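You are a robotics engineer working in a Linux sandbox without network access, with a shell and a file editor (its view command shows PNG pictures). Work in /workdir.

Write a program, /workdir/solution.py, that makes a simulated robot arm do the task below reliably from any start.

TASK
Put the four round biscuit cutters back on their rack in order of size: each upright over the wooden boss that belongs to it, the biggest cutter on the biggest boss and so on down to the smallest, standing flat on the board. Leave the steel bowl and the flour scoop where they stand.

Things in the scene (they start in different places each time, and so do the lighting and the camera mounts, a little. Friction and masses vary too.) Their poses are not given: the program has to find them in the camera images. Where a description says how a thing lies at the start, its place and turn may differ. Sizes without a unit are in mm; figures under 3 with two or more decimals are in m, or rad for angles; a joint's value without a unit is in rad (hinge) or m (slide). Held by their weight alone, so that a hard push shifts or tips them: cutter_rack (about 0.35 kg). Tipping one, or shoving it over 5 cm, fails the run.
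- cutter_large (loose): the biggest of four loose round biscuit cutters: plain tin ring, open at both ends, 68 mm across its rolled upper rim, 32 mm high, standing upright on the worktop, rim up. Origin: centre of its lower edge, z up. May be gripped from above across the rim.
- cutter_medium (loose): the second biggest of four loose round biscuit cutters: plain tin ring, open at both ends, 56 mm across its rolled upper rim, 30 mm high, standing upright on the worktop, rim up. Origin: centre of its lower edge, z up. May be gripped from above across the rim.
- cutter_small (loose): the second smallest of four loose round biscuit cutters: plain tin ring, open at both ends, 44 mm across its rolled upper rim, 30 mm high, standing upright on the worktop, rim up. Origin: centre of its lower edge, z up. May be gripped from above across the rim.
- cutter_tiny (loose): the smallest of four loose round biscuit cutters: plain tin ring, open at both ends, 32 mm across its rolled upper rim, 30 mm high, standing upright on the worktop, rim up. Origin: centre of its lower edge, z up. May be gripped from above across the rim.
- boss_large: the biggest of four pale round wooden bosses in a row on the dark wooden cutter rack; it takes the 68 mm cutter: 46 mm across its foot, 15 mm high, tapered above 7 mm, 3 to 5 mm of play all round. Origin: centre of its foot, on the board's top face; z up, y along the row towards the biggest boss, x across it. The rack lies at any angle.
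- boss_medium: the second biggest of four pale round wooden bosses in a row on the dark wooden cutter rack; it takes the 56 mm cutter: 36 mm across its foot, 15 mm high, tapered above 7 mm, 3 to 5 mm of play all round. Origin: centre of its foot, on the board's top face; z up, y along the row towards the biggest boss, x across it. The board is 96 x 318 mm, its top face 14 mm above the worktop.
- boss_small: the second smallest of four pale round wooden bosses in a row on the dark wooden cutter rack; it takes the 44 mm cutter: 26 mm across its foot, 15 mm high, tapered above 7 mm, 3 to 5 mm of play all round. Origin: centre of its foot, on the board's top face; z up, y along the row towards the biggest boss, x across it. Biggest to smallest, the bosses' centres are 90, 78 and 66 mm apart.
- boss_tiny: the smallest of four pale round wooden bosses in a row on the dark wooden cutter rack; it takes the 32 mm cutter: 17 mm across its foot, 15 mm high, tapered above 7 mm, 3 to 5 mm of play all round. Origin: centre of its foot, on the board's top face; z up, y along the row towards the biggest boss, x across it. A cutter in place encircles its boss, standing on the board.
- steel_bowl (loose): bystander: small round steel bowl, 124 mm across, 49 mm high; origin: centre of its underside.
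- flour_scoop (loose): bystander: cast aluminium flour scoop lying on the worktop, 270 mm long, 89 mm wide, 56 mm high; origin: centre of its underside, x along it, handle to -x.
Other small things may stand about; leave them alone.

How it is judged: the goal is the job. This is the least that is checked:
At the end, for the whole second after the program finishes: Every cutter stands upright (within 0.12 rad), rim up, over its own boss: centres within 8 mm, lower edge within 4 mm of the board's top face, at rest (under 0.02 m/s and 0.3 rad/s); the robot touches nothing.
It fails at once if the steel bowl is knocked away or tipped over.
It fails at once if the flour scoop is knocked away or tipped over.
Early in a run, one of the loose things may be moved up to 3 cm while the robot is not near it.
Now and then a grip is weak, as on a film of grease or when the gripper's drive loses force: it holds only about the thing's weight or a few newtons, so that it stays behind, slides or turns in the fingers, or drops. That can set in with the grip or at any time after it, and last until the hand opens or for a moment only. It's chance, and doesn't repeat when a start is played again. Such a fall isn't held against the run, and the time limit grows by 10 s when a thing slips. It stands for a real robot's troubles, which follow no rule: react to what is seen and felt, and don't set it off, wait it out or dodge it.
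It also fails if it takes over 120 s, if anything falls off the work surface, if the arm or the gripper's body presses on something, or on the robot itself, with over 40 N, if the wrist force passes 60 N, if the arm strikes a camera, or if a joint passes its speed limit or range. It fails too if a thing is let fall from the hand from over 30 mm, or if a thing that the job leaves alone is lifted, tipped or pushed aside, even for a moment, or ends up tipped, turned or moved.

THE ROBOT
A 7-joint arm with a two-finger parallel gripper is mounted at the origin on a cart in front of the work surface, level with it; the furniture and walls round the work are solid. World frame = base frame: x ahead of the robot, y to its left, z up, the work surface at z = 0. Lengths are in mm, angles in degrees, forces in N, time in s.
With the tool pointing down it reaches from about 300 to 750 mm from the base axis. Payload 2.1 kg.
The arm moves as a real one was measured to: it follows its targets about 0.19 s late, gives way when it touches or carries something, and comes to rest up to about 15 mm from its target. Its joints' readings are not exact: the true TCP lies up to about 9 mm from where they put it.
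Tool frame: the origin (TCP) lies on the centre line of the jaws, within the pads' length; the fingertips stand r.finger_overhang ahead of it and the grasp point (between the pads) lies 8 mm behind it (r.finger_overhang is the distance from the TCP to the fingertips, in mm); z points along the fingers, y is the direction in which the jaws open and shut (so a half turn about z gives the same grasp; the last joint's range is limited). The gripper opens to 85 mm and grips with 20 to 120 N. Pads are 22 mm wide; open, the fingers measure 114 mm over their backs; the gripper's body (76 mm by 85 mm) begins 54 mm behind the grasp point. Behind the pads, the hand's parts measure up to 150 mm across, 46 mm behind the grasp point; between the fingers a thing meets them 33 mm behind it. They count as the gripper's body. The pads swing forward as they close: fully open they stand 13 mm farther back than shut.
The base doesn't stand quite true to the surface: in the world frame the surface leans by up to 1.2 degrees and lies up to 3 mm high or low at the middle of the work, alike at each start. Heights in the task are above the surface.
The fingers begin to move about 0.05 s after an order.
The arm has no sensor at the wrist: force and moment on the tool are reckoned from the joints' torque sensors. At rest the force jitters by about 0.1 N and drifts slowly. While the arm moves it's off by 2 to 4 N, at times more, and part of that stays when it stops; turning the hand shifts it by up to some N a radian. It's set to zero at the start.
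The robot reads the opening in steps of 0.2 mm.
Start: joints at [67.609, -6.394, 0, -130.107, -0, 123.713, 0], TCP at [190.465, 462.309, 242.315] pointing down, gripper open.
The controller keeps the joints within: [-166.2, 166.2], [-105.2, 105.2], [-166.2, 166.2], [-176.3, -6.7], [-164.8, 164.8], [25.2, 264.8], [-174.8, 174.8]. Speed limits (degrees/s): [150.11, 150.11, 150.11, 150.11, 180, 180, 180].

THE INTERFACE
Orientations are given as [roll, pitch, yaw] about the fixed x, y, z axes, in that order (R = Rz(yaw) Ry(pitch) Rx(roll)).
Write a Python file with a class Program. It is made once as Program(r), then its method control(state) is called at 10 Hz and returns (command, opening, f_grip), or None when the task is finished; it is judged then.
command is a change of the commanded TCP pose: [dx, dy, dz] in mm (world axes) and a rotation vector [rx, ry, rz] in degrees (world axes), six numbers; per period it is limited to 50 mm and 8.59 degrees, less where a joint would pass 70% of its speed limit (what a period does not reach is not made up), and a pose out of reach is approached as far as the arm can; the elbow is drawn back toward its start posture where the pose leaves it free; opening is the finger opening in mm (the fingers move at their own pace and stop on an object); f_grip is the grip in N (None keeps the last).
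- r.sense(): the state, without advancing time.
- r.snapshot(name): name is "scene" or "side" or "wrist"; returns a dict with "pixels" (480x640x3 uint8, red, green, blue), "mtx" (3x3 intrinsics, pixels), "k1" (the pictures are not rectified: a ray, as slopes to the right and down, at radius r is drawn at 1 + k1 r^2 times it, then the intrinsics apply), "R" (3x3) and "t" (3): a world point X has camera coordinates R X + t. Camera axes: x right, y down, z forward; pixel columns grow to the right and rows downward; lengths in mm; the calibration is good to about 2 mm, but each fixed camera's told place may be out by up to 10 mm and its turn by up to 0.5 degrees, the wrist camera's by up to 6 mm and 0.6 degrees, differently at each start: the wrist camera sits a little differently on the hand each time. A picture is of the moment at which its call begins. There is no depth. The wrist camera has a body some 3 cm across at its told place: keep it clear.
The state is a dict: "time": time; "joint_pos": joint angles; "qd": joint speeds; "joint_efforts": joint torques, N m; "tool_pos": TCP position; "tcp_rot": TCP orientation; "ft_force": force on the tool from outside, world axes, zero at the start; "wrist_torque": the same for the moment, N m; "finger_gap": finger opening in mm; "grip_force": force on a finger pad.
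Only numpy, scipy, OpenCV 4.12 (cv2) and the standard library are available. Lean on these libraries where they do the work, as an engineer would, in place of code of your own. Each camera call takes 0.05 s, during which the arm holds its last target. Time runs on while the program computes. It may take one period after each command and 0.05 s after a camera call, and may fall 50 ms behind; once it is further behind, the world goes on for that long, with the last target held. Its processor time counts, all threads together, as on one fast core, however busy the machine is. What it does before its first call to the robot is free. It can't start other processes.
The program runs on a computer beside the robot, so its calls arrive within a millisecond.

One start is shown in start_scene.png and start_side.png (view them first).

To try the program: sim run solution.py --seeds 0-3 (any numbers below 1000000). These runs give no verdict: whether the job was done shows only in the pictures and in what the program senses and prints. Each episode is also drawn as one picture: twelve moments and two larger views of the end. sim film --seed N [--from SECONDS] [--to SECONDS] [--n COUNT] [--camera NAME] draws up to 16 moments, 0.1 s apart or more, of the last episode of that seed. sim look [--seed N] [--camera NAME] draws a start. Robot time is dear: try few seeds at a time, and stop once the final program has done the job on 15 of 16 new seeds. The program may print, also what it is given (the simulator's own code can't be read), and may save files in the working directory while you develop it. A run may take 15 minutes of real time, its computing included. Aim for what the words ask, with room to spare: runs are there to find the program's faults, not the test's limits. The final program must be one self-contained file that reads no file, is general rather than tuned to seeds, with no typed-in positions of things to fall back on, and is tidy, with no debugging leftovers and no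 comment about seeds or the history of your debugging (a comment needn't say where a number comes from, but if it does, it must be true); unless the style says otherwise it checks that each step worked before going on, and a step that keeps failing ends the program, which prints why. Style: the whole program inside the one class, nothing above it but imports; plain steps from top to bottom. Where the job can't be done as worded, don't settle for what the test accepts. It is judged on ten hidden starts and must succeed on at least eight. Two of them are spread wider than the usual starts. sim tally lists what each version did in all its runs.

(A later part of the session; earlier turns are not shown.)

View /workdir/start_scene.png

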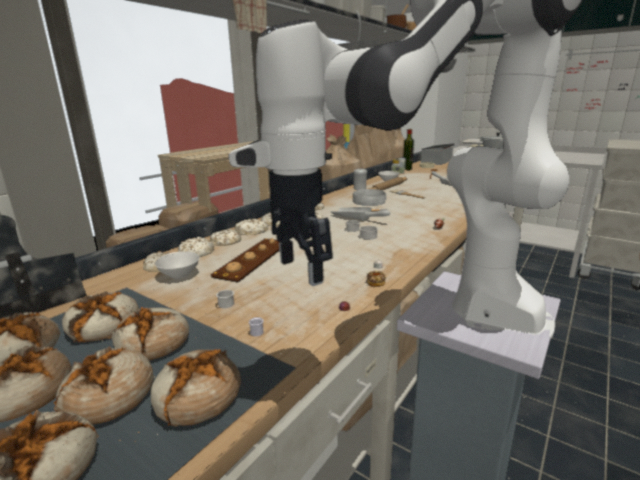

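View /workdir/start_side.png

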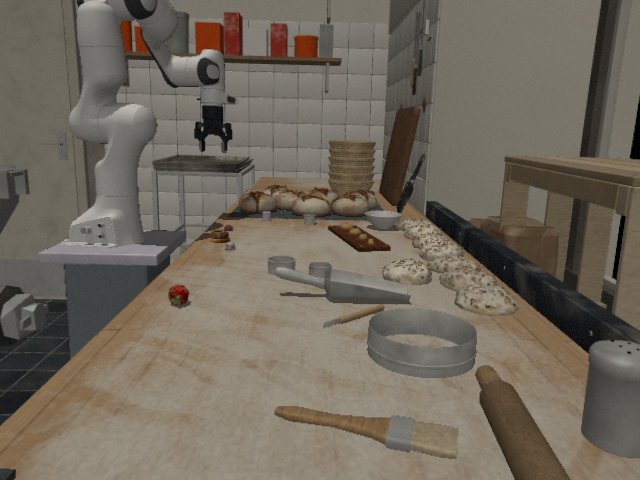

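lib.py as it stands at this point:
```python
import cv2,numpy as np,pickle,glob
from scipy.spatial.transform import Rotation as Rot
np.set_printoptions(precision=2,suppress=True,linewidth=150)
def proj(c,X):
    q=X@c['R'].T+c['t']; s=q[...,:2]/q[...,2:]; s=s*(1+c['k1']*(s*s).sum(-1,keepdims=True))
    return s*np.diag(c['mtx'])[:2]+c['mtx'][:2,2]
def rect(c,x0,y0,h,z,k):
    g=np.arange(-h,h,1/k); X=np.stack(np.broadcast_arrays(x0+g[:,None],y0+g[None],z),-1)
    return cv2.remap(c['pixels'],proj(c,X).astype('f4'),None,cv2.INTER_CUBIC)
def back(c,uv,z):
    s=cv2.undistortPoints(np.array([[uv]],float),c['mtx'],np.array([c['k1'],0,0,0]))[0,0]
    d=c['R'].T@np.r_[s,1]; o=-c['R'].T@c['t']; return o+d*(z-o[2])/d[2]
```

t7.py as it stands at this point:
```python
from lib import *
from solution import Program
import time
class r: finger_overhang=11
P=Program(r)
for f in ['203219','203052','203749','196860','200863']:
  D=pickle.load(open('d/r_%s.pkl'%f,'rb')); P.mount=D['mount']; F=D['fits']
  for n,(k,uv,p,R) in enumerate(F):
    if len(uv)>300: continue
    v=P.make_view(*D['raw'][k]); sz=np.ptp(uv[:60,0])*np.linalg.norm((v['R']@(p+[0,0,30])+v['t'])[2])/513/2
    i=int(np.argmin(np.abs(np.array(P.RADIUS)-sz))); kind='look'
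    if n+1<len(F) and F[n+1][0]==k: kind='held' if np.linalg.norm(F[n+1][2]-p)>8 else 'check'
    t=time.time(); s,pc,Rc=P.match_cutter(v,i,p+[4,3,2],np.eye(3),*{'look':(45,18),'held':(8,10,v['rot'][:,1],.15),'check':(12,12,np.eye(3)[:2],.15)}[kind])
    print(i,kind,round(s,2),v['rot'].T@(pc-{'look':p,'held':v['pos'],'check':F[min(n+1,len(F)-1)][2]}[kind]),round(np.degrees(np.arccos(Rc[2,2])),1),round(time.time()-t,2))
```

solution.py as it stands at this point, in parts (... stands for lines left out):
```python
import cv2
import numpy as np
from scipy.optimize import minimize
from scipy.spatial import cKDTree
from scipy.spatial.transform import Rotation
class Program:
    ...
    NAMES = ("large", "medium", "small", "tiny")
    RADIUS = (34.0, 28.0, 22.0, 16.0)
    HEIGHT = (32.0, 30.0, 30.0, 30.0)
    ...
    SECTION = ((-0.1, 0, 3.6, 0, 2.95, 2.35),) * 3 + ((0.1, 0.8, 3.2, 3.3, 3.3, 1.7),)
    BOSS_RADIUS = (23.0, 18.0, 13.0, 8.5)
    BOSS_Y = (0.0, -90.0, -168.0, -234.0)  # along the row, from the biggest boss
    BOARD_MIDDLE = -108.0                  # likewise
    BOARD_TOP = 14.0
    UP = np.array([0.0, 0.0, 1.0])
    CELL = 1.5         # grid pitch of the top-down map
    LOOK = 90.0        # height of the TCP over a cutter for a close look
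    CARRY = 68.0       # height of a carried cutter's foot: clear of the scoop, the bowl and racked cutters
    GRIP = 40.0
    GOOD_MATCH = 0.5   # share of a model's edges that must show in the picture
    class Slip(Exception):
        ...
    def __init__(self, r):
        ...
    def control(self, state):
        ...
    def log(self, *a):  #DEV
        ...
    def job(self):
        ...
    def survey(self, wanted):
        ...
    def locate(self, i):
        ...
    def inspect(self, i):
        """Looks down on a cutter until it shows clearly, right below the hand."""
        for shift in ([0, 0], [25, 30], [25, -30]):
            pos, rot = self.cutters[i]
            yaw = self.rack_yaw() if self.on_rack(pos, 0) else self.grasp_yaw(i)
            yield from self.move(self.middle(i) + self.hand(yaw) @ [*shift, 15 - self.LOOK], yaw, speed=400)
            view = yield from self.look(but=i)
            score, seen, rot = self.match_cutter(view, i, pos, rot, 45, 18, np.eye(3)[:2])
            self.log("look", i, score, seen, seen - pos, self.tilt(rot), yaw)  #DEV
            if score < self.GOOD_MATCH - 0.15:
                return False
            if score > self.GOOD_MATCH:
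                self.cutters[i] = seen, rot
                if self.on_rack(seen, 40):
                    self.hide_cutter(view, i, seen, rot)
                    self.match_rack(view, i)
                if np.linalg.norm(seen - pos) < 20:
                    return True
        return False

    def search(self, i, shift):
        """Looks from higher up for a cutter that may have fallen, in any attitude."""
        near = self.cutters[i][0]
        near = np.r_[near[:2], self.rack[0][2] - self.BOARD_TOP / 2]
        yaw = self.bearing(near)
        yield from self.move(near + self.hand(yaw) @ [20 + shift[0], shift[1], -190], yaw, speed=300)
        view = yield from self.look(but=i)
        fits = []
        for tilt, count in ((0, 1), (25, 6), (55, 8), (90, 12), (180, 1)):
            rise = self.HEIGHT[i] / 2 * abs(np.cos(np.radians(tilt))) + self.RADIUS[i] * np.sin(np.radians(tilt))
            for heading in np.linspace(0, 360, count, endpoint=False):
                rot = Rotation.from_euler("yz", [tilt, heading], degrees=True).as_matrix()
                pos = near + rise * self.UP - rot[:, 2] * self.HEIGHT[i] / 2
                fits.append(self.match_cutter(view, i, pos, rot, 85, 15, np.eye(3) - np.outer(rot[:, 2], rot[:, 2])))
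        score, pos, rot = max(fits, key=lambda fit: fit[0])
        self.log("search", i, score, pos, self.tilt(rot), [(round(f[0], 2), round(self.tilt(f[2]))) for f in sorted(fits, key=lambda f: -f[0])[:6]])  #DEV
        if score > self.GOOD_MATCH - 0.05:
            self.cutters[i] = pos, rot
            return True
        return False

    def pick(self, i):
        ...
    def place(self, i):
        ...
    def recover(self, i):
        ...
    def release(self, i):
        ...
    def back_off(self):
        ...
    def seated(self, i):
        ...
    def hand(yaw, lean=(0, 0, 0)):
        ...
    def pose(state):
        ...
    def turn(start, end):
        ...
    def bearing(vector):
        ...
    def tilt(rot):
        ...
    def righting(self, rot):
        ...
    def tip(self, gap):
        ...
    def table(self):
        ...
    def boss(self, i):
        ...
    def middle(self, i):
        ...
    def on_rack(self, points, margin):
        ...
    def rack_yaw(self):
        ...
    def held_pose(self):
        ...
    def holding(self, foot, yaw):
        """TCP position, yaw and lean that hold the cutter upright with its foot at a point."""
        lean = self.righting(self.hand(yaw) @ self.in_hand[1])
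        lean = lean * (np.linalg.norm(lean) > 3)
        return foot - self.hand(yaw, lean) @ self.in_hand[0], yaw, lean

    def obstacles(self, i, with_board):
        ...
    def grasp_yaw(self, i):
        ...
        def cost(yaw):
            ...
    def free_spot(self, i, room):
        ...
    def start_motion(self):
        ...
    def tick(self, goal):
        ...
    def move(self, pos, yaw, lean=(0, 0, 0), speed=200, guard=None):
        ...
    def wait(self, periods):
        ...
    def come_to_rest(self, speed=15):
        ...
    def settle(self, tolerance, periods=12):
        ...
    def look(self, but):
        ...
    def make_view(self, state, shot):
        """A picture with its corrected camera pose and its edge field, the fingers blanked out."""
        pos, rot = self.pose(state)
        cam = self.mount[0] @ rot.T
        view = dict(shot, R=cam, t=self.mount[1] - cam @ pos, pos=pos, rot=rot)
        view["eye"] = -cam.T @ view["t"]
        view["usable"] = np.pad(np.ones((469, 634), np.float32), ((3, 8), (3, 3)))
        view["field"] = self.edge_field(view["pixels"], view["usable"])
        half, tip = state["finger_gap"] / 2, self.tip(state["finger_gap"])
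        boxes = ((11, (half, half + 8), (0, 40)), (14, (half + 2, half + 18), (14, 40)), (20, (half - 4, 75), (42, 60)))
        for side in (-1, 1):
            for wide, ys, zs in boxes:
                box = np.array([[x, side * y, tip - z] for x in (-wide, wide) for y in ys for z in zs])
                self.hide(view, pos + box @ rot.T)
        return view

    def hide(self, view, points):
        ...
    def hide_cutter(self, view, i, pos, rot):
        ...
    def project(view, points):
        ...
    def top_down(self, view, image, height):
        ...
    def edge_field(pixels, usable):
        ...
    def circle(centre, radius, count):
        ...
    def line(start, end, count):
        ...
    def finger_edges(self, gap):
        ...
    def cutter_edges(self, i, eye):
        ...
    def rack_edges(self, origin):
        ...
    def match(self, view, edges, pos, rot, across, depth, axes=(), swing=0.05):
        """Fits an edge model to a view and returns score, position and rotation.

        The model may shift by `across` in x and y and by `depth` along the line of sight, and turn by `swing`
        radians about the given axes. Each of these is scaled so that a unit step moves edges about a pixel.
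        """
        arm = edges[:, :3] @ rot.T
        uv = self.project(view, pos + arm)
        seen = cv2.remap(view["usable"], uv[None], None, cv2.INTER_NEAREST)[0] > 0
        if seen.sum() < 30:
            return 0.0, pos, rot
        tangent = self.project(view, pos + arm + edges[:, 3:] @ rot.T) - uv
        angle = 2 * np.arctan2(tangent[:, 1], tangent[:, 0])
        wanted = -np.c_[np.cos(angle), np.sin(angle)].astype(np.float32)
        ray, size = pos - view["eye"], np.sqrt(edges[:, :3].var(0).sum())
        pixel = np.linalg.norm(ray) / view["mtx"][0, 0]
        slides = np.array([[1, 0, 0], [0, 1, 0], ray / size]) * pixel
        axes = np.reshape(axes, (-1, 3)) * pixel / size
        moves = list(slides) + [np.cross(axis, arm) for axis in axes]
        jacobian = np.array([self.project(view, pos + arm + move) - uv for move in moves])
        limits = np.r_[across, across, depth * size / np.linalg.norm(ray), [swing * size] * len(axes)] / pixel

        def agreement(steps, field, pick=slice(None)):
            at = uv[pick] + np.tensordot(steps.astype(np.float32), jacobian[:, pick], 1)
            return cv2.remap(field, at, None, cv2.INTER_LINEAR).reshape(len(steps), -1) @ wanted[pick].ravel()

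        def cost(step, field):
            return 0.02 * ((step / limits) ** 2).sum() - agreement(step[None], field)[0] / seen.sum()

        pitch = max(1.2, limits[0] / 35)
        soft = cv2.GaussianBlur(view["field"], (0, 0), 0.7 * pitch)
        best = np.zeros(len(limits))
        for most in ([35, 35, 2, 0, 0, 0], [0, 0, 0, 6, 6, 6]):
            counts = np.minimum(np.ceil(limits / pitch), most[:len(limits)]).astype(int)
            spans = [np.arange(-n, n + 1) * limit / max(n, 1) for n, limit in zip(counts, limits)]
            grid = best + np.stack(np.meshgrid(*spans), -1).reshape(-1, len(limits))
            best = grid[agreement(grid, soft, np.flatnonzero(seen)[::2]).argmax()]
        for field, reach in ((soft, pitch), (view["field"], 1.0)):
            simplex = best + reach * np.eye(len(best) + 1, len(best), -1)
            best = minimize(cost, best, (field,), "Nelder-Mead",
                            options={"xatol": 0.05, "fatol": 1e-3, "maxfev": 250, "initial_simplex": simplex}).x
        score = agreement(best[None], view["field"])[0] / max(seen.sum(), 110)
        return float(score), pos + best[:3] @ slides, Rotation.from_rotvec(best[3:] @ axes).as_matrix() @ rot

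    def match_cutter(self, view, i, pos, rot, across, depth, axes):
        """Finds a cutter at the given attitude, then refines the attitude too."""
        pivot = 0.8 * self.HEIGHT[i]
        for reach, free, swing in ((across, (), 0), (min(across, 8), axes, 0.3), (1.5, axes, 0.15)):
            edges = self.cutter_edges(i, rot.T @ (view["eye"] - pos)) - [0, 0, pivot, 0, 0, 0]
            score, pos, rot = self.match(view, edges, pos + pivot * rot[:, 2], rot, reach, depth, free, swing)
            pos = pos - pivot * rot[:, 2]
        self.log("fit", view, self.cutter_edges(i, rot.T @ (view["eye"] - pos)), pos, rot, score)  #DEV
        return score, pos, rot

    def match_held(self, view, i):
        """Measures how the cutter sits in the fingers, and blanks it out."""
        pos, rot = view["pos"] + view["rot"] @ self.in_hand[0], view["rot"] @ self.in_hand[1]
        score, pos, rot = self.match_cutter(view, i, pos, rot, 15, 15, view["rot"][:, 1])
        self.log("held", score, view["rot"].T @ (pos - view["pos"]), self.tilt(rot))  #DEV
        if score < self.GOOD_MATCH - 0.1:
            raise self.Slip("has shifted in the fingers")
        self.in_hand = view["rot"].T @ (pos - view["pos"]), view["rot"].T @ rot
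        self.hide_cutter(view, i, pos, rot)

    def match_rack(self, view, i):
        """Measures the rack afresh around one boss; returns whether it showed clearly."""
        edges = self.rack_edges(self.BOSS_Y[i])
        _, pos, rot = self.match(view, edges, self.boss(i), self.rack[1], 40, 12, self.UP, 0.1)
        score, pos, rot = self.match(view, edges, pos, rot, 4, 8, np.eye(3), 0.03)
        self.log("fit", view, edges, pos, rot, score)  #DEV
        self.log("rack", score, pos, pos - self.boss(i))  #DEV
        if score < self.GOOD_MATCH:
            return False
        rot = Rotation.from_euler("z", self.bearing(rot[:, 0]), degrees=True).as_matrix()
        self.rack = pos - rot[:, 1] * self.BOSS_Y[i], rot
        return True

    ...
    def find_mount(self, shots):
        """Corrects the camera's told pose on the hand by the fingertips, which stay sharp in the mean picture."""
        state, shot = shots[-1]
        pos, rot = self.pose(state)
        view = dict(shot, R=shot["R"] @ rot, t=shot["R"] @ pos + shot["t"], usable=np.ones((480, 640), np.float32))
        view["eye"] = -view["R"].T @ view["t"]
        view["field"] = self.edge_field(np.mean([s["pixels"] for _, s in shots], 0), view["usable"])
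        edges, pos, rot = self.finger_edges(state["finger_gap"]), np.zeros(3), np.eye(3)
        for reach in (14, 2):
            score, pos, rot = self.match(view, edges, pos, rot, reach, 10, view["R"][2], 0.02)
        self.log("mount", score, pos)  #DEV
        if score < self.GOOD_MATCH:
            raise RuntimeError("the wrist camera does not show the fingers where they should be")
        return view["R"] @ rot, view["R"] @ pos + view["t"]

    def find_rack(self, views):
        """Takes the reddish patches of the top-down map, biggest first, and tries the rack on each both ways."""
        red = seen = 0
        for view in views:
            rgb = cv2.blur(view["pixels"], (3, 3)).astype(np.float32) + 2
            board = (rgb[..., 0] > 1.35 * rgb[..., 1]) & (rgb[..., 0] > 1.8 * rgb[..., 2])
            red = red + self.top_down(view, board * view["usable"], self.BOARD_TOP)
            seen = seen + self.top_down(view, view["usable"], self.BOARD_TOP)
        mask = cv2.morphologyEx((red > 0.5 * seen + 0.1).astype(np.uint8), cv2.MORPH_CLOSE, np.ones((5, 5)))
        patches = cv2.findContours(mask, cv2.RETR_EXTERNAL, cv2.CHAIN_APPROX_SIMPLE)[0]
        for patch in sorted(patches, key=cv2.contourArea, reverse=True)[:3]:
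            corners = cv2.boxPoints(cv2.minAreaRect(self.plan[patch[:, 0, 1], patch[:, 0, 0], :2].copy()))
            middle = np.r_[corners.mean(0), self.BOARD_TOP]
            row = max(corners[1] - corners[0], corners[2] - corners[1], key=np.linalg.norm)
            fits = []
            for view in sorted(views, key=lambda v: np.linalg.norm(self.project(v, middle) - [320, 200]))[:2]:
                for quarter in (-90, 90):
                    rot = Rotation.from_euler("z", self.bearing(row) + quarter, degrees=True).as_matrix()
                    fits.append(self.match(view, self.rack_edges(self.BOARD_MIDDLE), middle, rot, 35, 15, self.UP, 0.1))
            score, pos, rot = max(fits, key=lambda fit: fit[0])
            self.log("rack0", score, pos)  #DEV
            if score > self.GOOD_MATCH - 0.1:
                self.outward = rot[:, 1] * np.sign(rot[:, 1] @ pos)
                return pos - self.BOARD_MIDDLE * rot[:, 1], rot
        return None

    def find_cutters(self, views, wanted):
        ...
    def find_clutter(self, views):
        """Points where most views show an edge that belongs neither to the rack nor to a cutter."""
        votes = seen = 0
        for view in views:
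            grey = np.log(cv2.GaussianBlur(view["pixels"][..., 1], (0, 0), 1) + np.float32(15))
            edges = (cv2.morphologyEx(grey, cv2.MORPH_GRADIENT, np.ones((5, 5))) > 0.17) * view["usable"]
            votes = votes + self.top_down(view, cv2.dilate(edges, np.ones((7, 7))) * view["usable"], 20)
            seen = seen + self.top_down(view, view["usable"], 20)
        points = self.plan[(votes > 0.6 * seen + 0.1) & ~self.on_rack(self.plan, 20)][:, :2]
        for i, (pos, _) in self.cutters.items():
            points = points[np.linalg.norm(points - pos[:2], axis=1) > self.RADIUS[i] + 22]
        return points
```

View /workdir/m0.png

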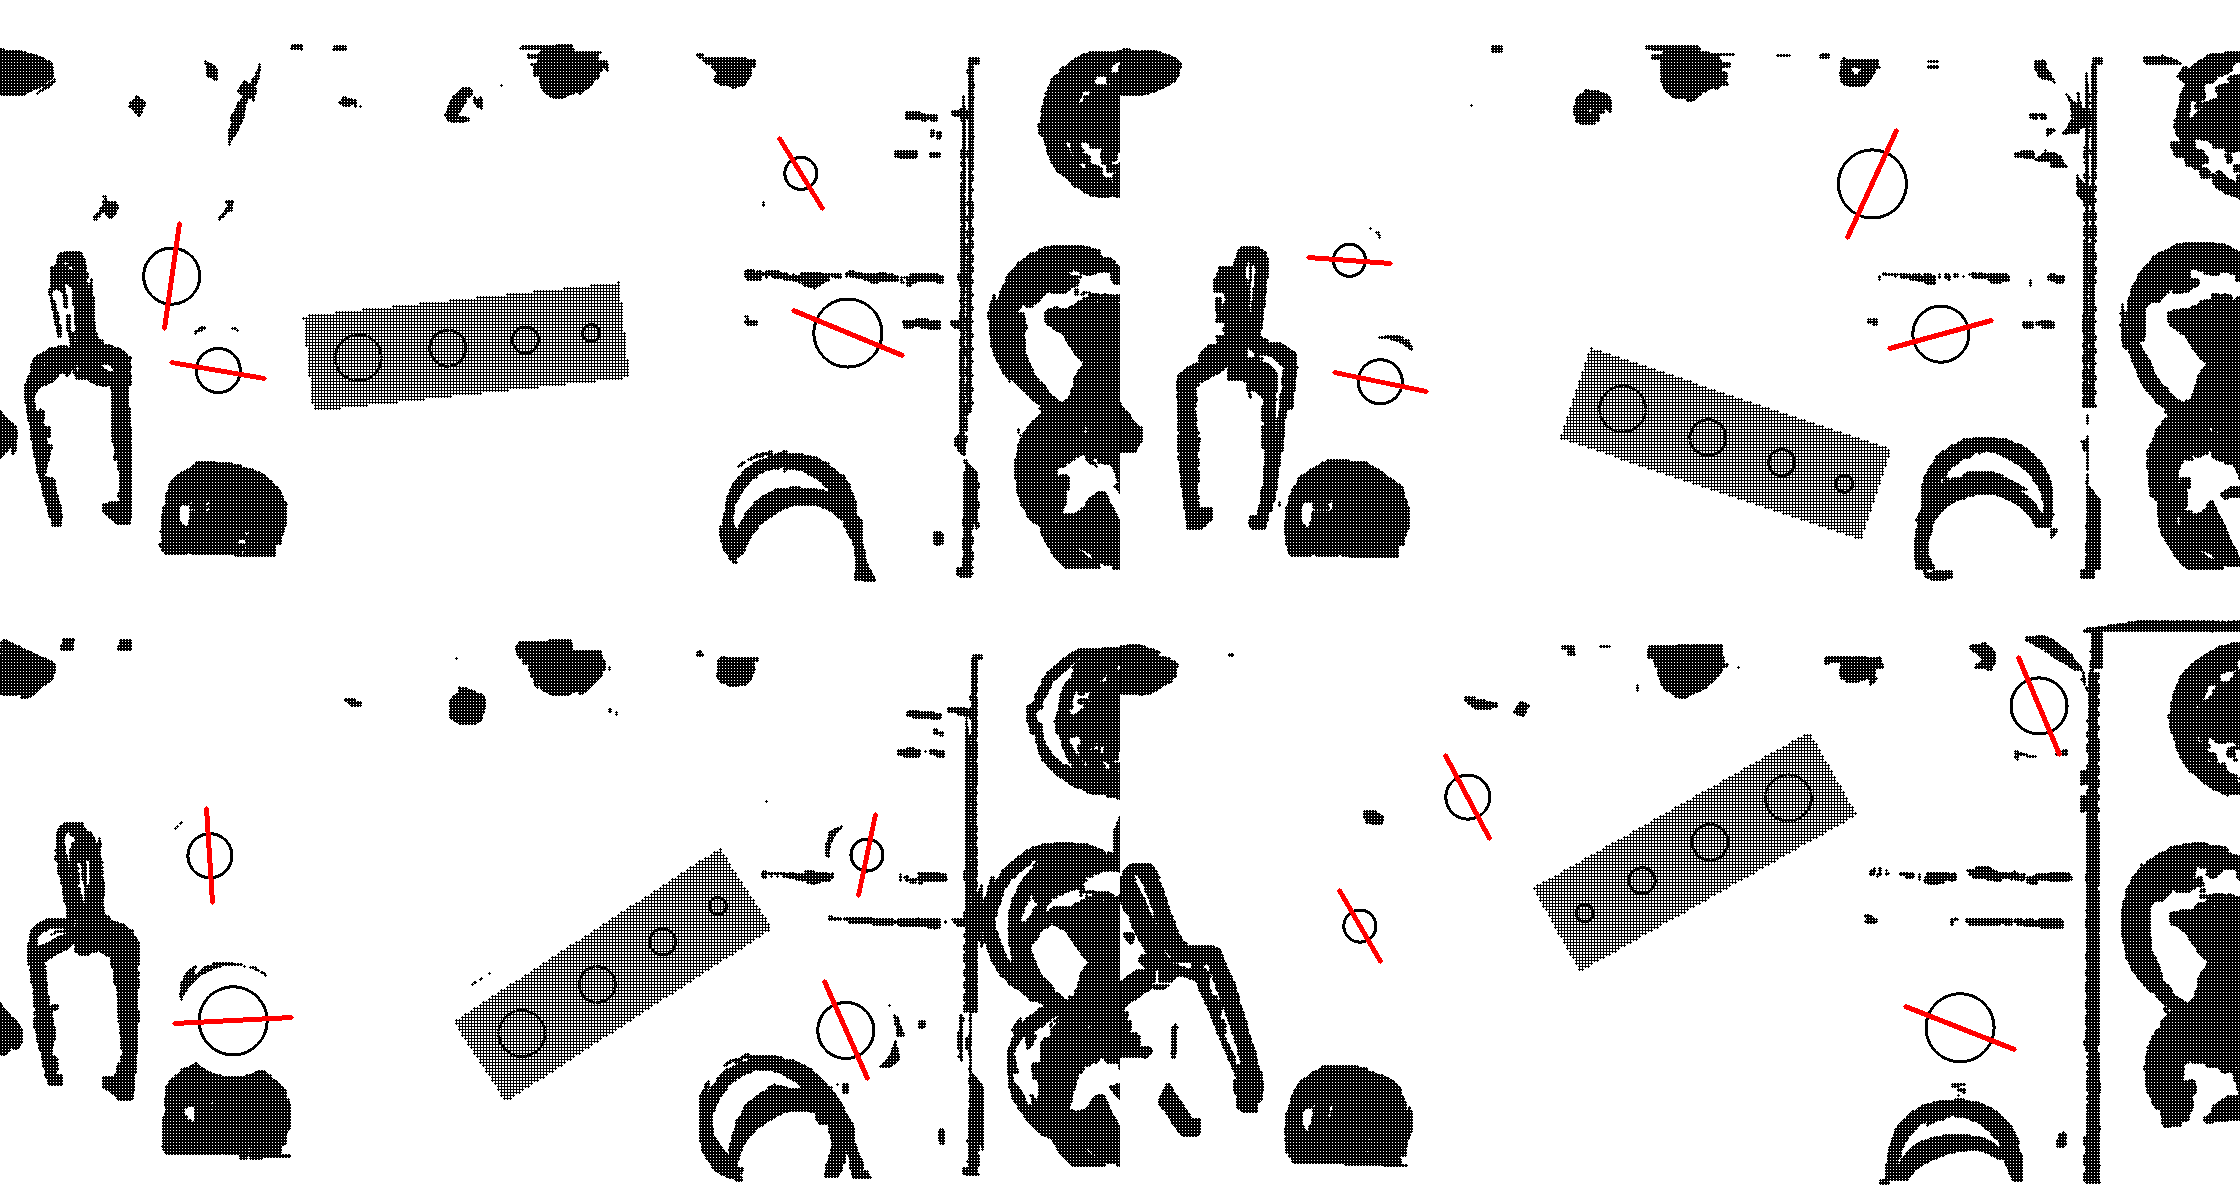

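```bash
cd /workdir; python3 - <<'E'
s=open('solution.py').read()
s=s.replace('np.sqrt(edges[:, :3].var(0).sum())','np.sqrt((arm[seen] ** 2).sum(1).mean())')
s=s.replace("pitch = max(1.2, limits[0] / 35)","pitch = max(1.2, limits[0] / 35, limits[2] / 5)").replace("[35, 35, 2, 0, 0, 0]","[35, 35, 4, 0, 0, 0]")
s=s.replace('''        pivot = 0.8 * self.HEIGHT[i]
''','''        view = dict(view, field=view["field"] * view["grey"])
        pivot = 0.8 * self.HEIGHT[i]
''')
s=s.replace('''        half, tip = state["finger_gap"] / 2''','''        rgb = cv2.blur(view["pixels"], (3, 3)).astype(np.float32)
        view["grey"] = cv2.dilate(np.float32(rgb[..., 0] < 1.4 * rgb[..., 2] + 3), np.ones((7, 7)))[..., None]
        half, tip = state["finger_gap"] / 2''')
s=s.replace("Finds a cutter at the given attitude, then refines the attitude too.","Finds a cutter at the given attitude, then refines that too. Only edges of something grey count.")
s=s.replace("> 0.17) * view","> 0.21) * view")
s=s.replace("for reach in (14, 2):\n            score, pos, rot = self.match(view, edges, pos, rot, reach, 10,","for across, depth in ((14, 10), (2, 3)):\n            score, pos, rot = self.match(view, edges, pos, rot, across, depth,")
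s=s.replace('''        if score < self.GOOD_MATCH:
            raise RuntimeError("the wrist''','''        if score < self.GOOD_MATCH + 0.1:
            raise RuntimeError("the wrist''')
open('solution.py','w').write(s)
E
python3 t9.py | grep -v found; cat > t10.py <<'E'
from lib import *
from solution import Program
class r: finger_overhang=11
P=Program(r); P.log=lambda *a: a[0]!='fit' and print(*a)
S=[pickle.load(open(f,'rb'))[1][:5] for f in sorted(glob.glob('d/ex2*'))]+[pickle.load(open(f,'rb'))['raw'][:7] for f in glob.glob('d/r_*')]
for sh in S: P.find_mount(sh)
E
python3 t10.py
```

```text
16 2 close 0.39235492282443574 0.11255264282226562
search 2 0.8665881846685829 [557.45 -42.47  18.62] 24.66311434167272 [(0.87, 25), (0.72, 23), (0.68, 22), (0.66, 30), (0.61, 166), (0.45, 43)]
2.209634780883789
17 2 close 0.4333044687906901 0.06937766075134277
search 2 0.7702507477640455 [556.66 -44.05  18.78] 25.06257292062329 [(0.77, 25), (0.45, 59), (0.45, 167), (0.4, 19), (0.39, 32), (0.39, 17)]
2.6681487560272217
18 2 close 0.2755026121397276 0.16416144371032715
search 2 0.7240813889428583 [559.35 -43.76  19.14] 24.311112709532765 [(0.72, 24), (0.32, 58), (0.3, 28), (0.28, 27), (0.28, 165), (0.27, 89)]
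2.47707200050354
9 2 close 0.5507742173178902 0.07776665687561035
search 2 0.5507615584900926 [ 580.55 -334.41   -5.39] 1.5083875402712945 [(0.55, 2), (0.43, 96), (0.41, 178), (0.39, 25), (0.38, 82), (0.36, 83)]
2.1512765884399414
9 1 close 0.65418346276444 0.05151844024658203
search 1 0.6542481411708875 [ 491.48 -383.44   -3.21] 1.2935861381065454 [(0.65, 1), (0.61, 2), (0.53, 20), (0.5, 176), (0.49, 20), (0.3, 25)]
2.081759452819824
9 3 close 0.25031946508923947 0.0621798038482666
search 3 0.34413500104631695 [ 577.55 -334.87   14.53] 21.847190309320386 [(0.34, 22), (0.34, 84), (0.32, 21), (0.31, 18), (0.3, 92), (0.28, 30)]
1.9800024032592773
17 3 close 0.2734674389442701 0.1146547794342041
search 3 0.3895481283014471 [563.17 -23.4   28.25] 56.782155646007155 [(0.39, 57), (0.33, 63), (0.32, 160), (0.32, 55), (0.32, 23), (0.32, 100)]
2.182067632675171
mount 0.8016850280761719 [ 6.06 -1.27 -1.06]
rack0 0.6335162875018542 [566.41 -94.29  10.66]
3.1945579051971436
mount 0.7797325642903646 [ 5.19  4.62 -0.3 ]
rack0 0.658647332723605 [663.47  44.95  11.88]
2.8618950843811035
mount 0.7982359822591146 [ 7.43 -0.27  1.28]
rack0 0.6263860388647152 [594.6   52.28  11.77]
2.9648611545562744
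mount 0.8035380554199218 [ 2.33  0.41 -1.75]
rack0 0.625231151339374 [474.87  12.49  11.06]
2.7701940536499023
mount 0.8119374593098958 [-1.28 -0.88  3.41]
mount 0.8064383443196614 [1.85 0.51 5.45]
mount 0.8114099629720052 [ 7.46 -0.26  1.34]
mount 0.8063954162597656 [ 2.31  0.41 -1.78]
mount 0.7797325642903646 [ 5.19  4.62 -0.3 ]
mount 0.8051574198404948 [ 6.05 -1.26 -1.07]
mount 0.8035380554199218 [ 2.33  0.41 -1.75]
mount 0.8016850280761719 [ 6.06 -1.27 -1.06]
mount 0.7982359822591146 [ 7.43 -0.27  1.28]
mount 0.8035380554199218 [ 2.33  0.41 -1.75]
```

```bash
cd /workdir; python3 - <<'E'
s=open('solution.py').read()
s=s.replace('''            score, seen, rot = self.match_cutter(view, i, pos, rot, 45, 18, np.eye(3)[:2])
''','''            score, seen, rot = self.match_cutter(view, i, pos, rot, 45, 18)
            flipped = self.match_cutter(view, i, seen + rot[:, 2] * self.HEIGHT[i], rot * [1, -1, -1], 5, 10)
            self.log("flip", flipped[0])  #DEV
            if flipped[0] > score + 0.05:
                score, seen, rot = flipped
''')
s=s.replace("85, 15, np.eye(3) - np.outer(rot[:, 2], rot[:, 2]))","85, 15)")
s=s.replace("def match_cutter(self, view, i, pos, rot, across, depth, axes):","def match_cutter(self, view, i, pos, rot, across, depth):")
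s=s.replace("for reach, free, swing in ((across, (), 0), (min(across, 8), axes, 0.3), (1.5, axes, 0.15)):","for reach, axes, swing in ((across, 0, 0), (min(across, 8), 2, 0.3), (1.5, 2, 0.15)):")
s=s.replace("rot, reach, depth, free, swing)","rot, reach, depth, rot.T[:axes], swing)")
s=s.replace('15, 15, view["rot"][:, 1])','15, 15)')
s=s.replace('''        lean = self.righting(self.hand(yaw) @ self.in_hand[1])
''','''        lean = self.righting(self.hand(yaw) @ self.in_hand[1])
''')
open('solution.py','w').write(s)
E
cat solution.py wrap.py > dev.py; sim run dev.py --seeds 4-7
```

```text
seed 4: ran (12.37 s, 1.77 s of it while the program computed)
  peaks (forces smoothed over 0.04 s; joint_speed as a share of its limit): {'wrist_N': 2.1, 'joint_speed': 0.39}
  printed:
    7.1 mount 0.81 [1.9 0.5 5.5]
    7.1 rack0 0.64 [562.9 -49.2  10.7]
    7.1 found 1 0.73 [489.4 219.   -3.4]
    7.1 found 3 0.66 [ 443.1 -221.1   -3.7]
    7.1 found 0 0.62 [ 560.5 -372.5    0.3]
    7.1 found 2 0.6 [624.7 207.2  -1.8]
    Traceback (most recent call last):
      File "/workdir/dev.py", line 721, in control
        try: c=Base.control(s, st)
               ~~~~~~~~~~~~^^^^^^^
      File "/workdir/dev.py", line 52, in control
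        return next(self.steps, None)
      File "/workdir/dev.py", line 67, in job
        yield from self.locate(i)
      File "/workdir/dev.py", line 105, in locate
        if (yield from self.inspect(i)):
            ^^^^^^^^^^^^^^^^^^^^^^^^^^
      File "/workdir/dev.py", line 122, in inspect
        score, seen, rot = self.match_cutter(view, i, pos, rot, 45, 18)
                           ~~~~~~~~~~~~~~~~~^^^^^^^^^^^^^^^^^^^^^^^^^^^
      File "/workdir/dev.py", line 594, in match_cutter
        score, pos, rot = self.match(view, edges, pos + pivot * rot[:, 2], rot, reach, depth, rot.T[:axes], swing)
                          ~~~~~~~~~~^^^^^^^^^^^^^^^^^^^^^^^^^^^^^^^^^^^^^^^^^^^^^^^^^^^^^^^^^^^^^^^^^^^^^^^^^^^^^^
      File "/workdir/dev.py", line 580, in match
        best = grid[agreement(grid, soft, np.flatnonzero(seen)[::2]).argmax()]
                    ~~~~~~~~~^^^^^^^^^^^^^^^^^^^^^^^^^^^^^^^^^^^^^^^
      File "/workdir/dev.py", line 568, in agreement
        return cv2.remap(field, at, None, cv2.INTER_LINEAR).reshape(len(steps), -1) @ wanted[pick].ravel()
               ~~~~~~~~~^^^^^^^^^^^^^^^^^^^^^^^^^^^^^^^^^^^
    cv2.error: OpenCV(4.12.0) /io/opencv/modules/imgproc/src/imgwarp.cpp:1713: error: (-215:Assertion failed) dst.cols < SHRT_MAX && dst.rows < SHRT_MAX && src.cols < SHRT_MAX && src.rows < SHRT_MAX in function 'remap'
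    
    
    d/r_208195.pkl
seed 5: ran (11.68 s, 1.78 s of it while the program computed)
  peaks (forces smoothed over 0.04 s; joint_speed as a share of its limit): {'wrist_N': 2.13, 'joint_speed': 0.3}
  printed:
    7.1 mount 0.81 [-1.3 -0.9  3.4]
    7.1 rack0 0.69 [567.8 118.7  13.4]
    7.1 found 2 0.79 [405.8 297.3   0.3]
    7.1 found 3 0.71 [647.9 296.1  -7.4]
    7.1 found 0 0.67 [ 449.5 -336.1   -2.4]
    7.1 found 1 0.63 [ 492.6 -250.6   -6.4]
    Traceback (most recent call last):
      File "/workdir/dev.py", line 721, in control
        try: c=Base.control(s, st)
               ~~~~~~~~~~~~^^^^^^^
      File "/workdir/dev.py", line 52, in control
        return next(self.steps, None)
      File "/workdir/dev.py", line 67, in job
        yield from self.locate(i)
      File "/workdir/dev.py", line 105, in locate
        if (yield from self.inspect(i)):
            ^^^^^^^^^^^^^^^^^^^^^^^^^^
      File "/workdir/dev.py", line 122, in inspect
        score, seen, rot = self.match_cutter(view, i, pos, rot, 45, 18)
                           ~~~~~~~~~~~~~~~~~^^^^^^^^^^^^^^^^^^^^^^^^^^^
      File "/workdir/dev.py", line 594, in match_cutter
        score, pos, rot = self.match(view, edges, pos + pivot * rot[:, 2], rot, reach, depth, rot.T[:axes], swing)
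                          ~~~~~~~~~~^^^^^^^^^^^^^^^^^^^^^^^^^^^^^^^^^^^^^^^^^^^^^^^^^^^^^^^^^^^^^^^^^^^^^^^^^^^^^^
      File "/workdir/dev.py", line 580, in match
        best = grid[agreement(grid, soft, np.flatnonzero(seen)[::2]).argmax()]
                    ~~~~~~~~~^^^^^^^^^^^^^^^^^^^^^^^^^^^^^^^^^^^^^^^
      File "/workdir/dev.py", line 568, in agreement
        return cv2.remap(field, at, None, cv2.INTER_LINEAR).reshape(len(steps), -1) @ wanted[pick].ravel()
               ~~~~~~~~~^^^^^^^^^^^^^^^^^^^^^^^^^^^^^^^^^^^
    cv2.error: OpenCV(4.12.0) /io/opencv/modules/imgproc/src/imgwarp.cpp:1713: error: (-215:Assertion failed) dst.cols < SHRT_MAX && dst.rows < SHRT_MAX && src.cols < SHRT_MAX && src.rows < SHRT_MAX in function 'remap'
    
    
    d/r_208162.pkl
seed 6: ran (12.38 s, 2.08 s of it while the program computed)
  peaks (forces smoothed over 0.04 s; joint_speed as a share of its limit): {'wrist_N': 2.24, 'joint_speed': 0.32}
  printed:
    7.1 mount 0.79 [ 2.9 -1.2 -3.6]
    7.1 rack0 0.67 [559.8 -15.4  12.5]
    7.1 found 3 0.72 [352.4 249.8  -9.3]
    7.1 found 1 0.65 [ 433.4 -270.9   -5.5]
    7.1 found 0 0.64 [ 511.9 -405.1   -4.2]
    7.1 found 2 0.63 [644.9 221.5  -1. ]
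    Traceback (most recent call last):
      File "/workdir/dev.py", line 721, in control
        try: c=Base.control(s, st)
               ~~~~~~~~~~~~^^^^^^^
      File "/workdir/dev.py", line 52, in control
        return next(self.steps, None)
      File "/workdir/dev.py", line 67, in job
        yield from self.locate(i)
      File "/workdir/dev.py", line 105, in locate
        if (yield from self.inspect(i)):
            ^^^^^^^^^^^^^^^^^^^^^^^^^^
      File "/workdir/dev.py", line 122, in inspect
        score, seen, rot = self.match_cutter(view, i, pos, rot, 45, 18)
                           ~~~~~~~~~~~~~~~~~^^^^^^^^^^^^^^^^^^^^^^^^^^^
      File "/workdir/dev.py", line 594, in match_cutter
        score, pos, rot = self.match(view, edges, pos + pivot * rot[:, 2], rot, reach, depth, rot.T[:axes], swing)
                          ~~~~~~~~~~^^^^^^^^^^^^^^^^^^^^^^^^^^^^^^^^^^^^^^^^^^^^^^^^^^^^^^^^^^^^^^^^^^^^^^^^^^^^^^
      File "/workdir/dev.py", line 580, in match
        best = grid[agreement(grid, soft, np.flatnonzero(seen)[::2]).argmax()]
                    ~~~~~~~~~^^^^^^^^^^^^^^^^^^^^^^^^^^^^^^^^^^^^^^^
      File "/workdir/dev.py", line 568, in agreement
        return cv2.remap(field, at, None, cv2.INTER_LINEAR).reshape(len(steps), -1) @ wanted[pick].ravel()
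               ~~~~~~~~~^^^^^^^^^^^^^^^^^^^^^^^^^^^^^^^^^^^
    cv2.error: OpenCV(4.12.0) /io/opencv/modules/imgproc/src/imgwarp.cpp:1713: error: (-215:Assertion failed) dst.cols < SHRT_MAX && dst.rows < SHRT_MAX && src.cols < SHRT_MAX && src.rows < SHRT_MAX in function 'remap'
    
    
    d/r_208195.pkl
seed 7: ran (13.19 s, 1.79 s of it while the program computed)
  peaks (forces smoothed over 0.04 s; joint_speed as a share of its limit): {'wrist_N': 2.1, 'joint_speed': 0.42}
  printed:
    7.1 mount 0.8 [ 3.   2.2 -0.8]
    7.1 rack0 0.63 [588.6 111.6  15.7]
    7.1 found 0 0.78 [329.  271.1  -1.3]
    7.1 found 1 0.72 [589.7 333.5   3.4]
    7.1 found 3 0.68 [ 601.3 -233.    -4.4]
    7.1 found 2 0.62 [ 484.6 -404.3   -7. ]
    Traceback (most recent call last):
      File "/workdir/dev.py", line 721, in control
        try: c=Base.control(s, st)
               ~~~~~~~~~~~~^^^^^^^
      File "/workdir/dev.py", line 52, in control
        return next(self.steps, None)
      File "/workdir/dev.py", line 67, in job
        yield from self.locate(i)
      File "/workdir/dev.py", line 105, in locate
        if (yield from self.inspect(i)):
            ^^^^^^^^^^^^^^^^^^^^^^^^^^
      File "/workdir/dev.py", line 122, in inspect
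        score, seen, rot = self.match_cutter(view, i, pos, rot, 45, 18)
                           ~~~~~~~~~~~~~~~~~^^^^^^^^^^^^^^^^^^^^^^^^^^^
      File "/workdir/dev.py", line 594, in match_cutter
        score, pos, rot = self.match(view, edges, pos + pivot * rot[:, 2], rot, reach, depth, rot.T[:axes], swing)
                          ~~~~~~~~~~^^^^^^^^^^^^^^^^^^^^^^^^^^^^^^^^^^^^^^^^^^^^^^^^^^^^^^^^^^^^^^^^^^^^^^^^^^^^^^
      File "/workdir/dev.py", line 580, in match
        best = grid[agreement(grid, soft, np.flatnonzero(seen)[::2]).argmax()]
                    ~~~~~~~~~^^^^^^^^^^^^^^^^^^^^^^^^^^^^^^^^^^^^^^^
      File "/workdir/dev.py", line 568, in agreement
        return cv2.remap(field, at, None, cv2.INTER_LINEAR).reshape(len(steps), -1) @ wanted[pick].ravel()
               ~~~~~~~~~^^^^^^^^^^^^^^^^^^^^^^^^^^^^^^^^^^^
    cv2.error: OpenCV(4.12.0) /io/opencv/modules/imgproc/src/imgwarp.cpp:1713: error: (-215:Assertion failed) dst.cols < SHRT_MAX && dst.rows < SHRT_MAX && src.cols < SHRT_MAX && src.rows < SHRT_MAX in function 'remap'
    
    
    d/r_208232.pkl
seed 4 drawn, picture: /workdir/pics/film_15_4.png
seed 5 drawn, picture: /workdir/pics/film_15_5.png
seed 6 drawn, picture: /workdir/pics/film_15_6.png
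seed 7 drawn, picture: /workdir/pics/film_15_7.png
4 run
```

```bash
cd /workdir; python3 - <<'E'
s=open('solution.py').read()
s=s.replace('''            best = grid[agreement(grid, soft, np.flatnonzero(seen)[::2]).argmax()]
''','''            chunks = np.array_split(grid, 1 + len(grid) // 4000)
            best = grid[np.concatenate([agreement(c, soft, np.flatnonzero(seen)[::2]) for c in chunks]).argmax()]
''')
open('solution.py','w').write(s)
E
cat > t7.py <<'E'
from lib import *
from solution import Program
import time
class r: finger_overhang=11
P=Program(r); rng=np.random.default_rng(0)
for f in ['203219','203052','203749','196860']:
  D=pickle.load(open('d/r_%s.pkl'%f,'rb')); P.mount=D['mount']; F=D['fits']
  for n,(k,uv,p,R) in enumerate(F):
    if len(uv)>300: continue
    v=P.make_view(*D['raw'][k]); sz=np.ptp(uv[:60,0])*np.linalg.norm((v['R']@(p+[0,0,30])+v['t'])[2])/513/2
    i=int(np.argmin(np.abs(np.array(P.RADIUS)-sz))); kind='look'
    if n+1<len(F) and F[n+1][0]==k: kind='held' if np.linalg.norm(F[n+1][2]-p)>8 else 'check'
    t=time.time(); sc=[]
    for _ in range(5):
        s,pc,Rc=P.match_cutter(v,i,p+rng.uniform(-1,1,3)*([8,3,8] if kind=='held' else [25,25,10]),np.eye(3),*((15,15) if kind=='held' else (45,18))); sc.append(s)
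    t=(time.time()-t)/5
    fl=P.match_cutter(v,i,pc+Rc[:,2]*P.HEIGHT[i],Rc*[1,-1,-1],5,10)[0]
    rs=[]
    if kind!='look':
        P.hide_cutter(v,i,pc,Rc); p2,R2=F[n+1][2:4]
        for _ in range(4):
            P.rack=p2-R2[:,1]*P.BOSS_Y[i]+rng.uniform(-1,1,3)*[27,27,8],Rot.from_euler('z',rng.uniform(-.04,.04)).as_matrix()@R2
            rs.append(np.linalg.norm(P.boss(i)-p2) if P.match_rack(v,i) else -1)
    print(i,kind,np.array(sc),round(fl,2),round(P.tilt(Rc),1),round(t,2),np.array(rs))
E
python3 t7.py
```

```text
0 look [0.76 0.76 0.76 0.76 0.76] 0.51 0.4 0.08 []
0 held [0.79 0.79 0.79 0.79 0.79] 0.48 0.6 0.06 [0.64 0.53 0.48 0.73]
0 check [0.82 0.82 0.82 0.82 0.82] 0.56 1.2 0.08 [0.14 0.11 0.12 0.18]
1 look [0.62 0.62 0.62 0.62 0.62] 0.44 1.4 0.07 []
1 held [0.84 0.84 0.85 0.84 0.85] 0.49 1.7 0.07 [0.26 0.28 0.25 0.27]
1 check [0.84 0.84 0.84 0.84 0.84] 0.57 1.1 0.09 [1.34 1.36 1.36 1.35]
2 look [0.59 0.59 0.59 0.59 0.59] 0.4 1.3 0.08 []
2 held [0.81 0.81 0.8  0.81 0.81] 0.45 1.0 0.07 [0.05 0.07 0.18 0.1 ]
2 check [0.82 0.82 0.82 0.82 0.82] 0.54 1.0 0.08 [1.35 1.3  1.28 1.34]
3 look [0.68 0.68 0.68 0.68 0.68] 0.45 0.5 0.07 []
3 held [0.7  0.71 0.71 0.7  0.71] 0.44 1.2 0.08 [0.43 0.24 0.42 0.22]
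3 check [0.76 0.76 0.76 0.76 0.76] 0.47 0.9 0.08 [0.6  0.58 0.58 0.61]
3 look [0.74 0.74 0.74 0.74 0.74] 0.5 1.1 0.07 []
3 held [0.77 0.77 0.77 0.77 0.77] 0.54 2.1 0.09 [0.17 0.12 0.22 0.14]
3 check [0.77 0.77 0.77 0.77 0.77] 0.5 0.7 0.1 [0.35 0.33 0.34 0.33]
2 look [0.73 0.73 0.73 0.73 0.73] 0.5 1.2 0.08 []
2 held [0.85 0.85 0.85 0.85 0.85] 0.52 1.7 0.08 [0.53 0.54 0.54 0.44]
2 check [0.83 0.83 0.83 0.83 0.83] 0.57 0.3 0.08 [0.46 0.46 0.44 0.48]
1 look [0.78 0.78 0.78 0.78 0.78] 0.56 0.3 0.08 []
1 held [0.86 0.86 0.86 0.86 0.86] 0.47 0.3 0.07 [0.03 0.04 0.19 0.14]
1 check [0.84 0.84 0.84 0.84 0.84] 0.58 0.6 0.1 [0.6  0.64 0.65 0.59]
0 look [0.77 0.77 0.77 0.77 0.77] 0.53 0.2 0.08 []
0 look [0.74 0.74 0.74 0.74 0.74] 0.52 0.3 0.09 []
0 held [0.85 0.85 0.85 0.85 0.85] 0.52 0.3 0.06 [0.08 0.03 0.06 0.08]
0 check [0.85 0.85 0.85 0.85 0.85] 0.56 0.6 0.08 [0.3  0.24 0.27 0.26]
0 look [0.75 0.75 0.75 0.75 0.75] 0.51 0.9 0.08 []
0 held [0.82 0.82 0.82 0.82 0.82] 0.5 1.3 0.06 [0.26 0.44 0.4  0.3 ]
0 check [0.83 0.83 0.83 0.83 0.83] 0.62 0.3 0.08 [0.16 0.08 0.12 0.13]
1 look [0.86 0.86 0.86 0.86 0.86] 0.61 0.3 0.08 []
1 held [0.86 0.86 0.86 0.86 0.86] 0.48 0.7 0.05 [0.34 0.46 0.42 0.29]
1 check [0.87 0.87 0.87 0.87 0.87] 0.6 0.2 0.08 [1.3  1.26 1.2  1.27]
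2 look [0.76 0.76 0.76 0.76 0.76] 0.57 1.1 0.06 []
2 held [0.84 0.84 0.84 0.84 0.84] 0.53 1.2 0.08 [0.36 0.23 0.37 0.34]
2 check [0.87 0.87 0.87 0.87 0.87] 0.63 0.2 0.07 [0.89 0.85 0.84 0.86]
3 look [0.74 0.74 0.74 0.74 0.74] 0.47 0.3 0.08 []
3 look [0.67 0.67 0.67 0.67 0.66] 0.42 1.5 0.06 []
3 held [0.69 0.7  0.7  0.7  0.7 ] 0.45 1.6 0.07 [0.66 0.66 0.63 0.64]
3 check [0.74 0.74 0.74 0.74 0.74] 0.45 1.0 0.07 [2.68 2.64 2.7  2.68]
2 look [0.67 0.67 0.67 0.67 0.67] 0.49 1.1 0.08 []
2 held [0.81 0.81 0.81 0.81 0.8 ] 0.49 1.3 0.07 [3.49 3.47 3.45 3.45]
2 held [0.8 0.8 0.8 0.8 0.8] 0.47 0.8 0.09 [2.95 2.98 2.96 2.96]
2 held [0.8 0.8 0.8 0.8 0.8] 0.48 0.6 0.08 [3.4  3.48 3.23 3.36]
```

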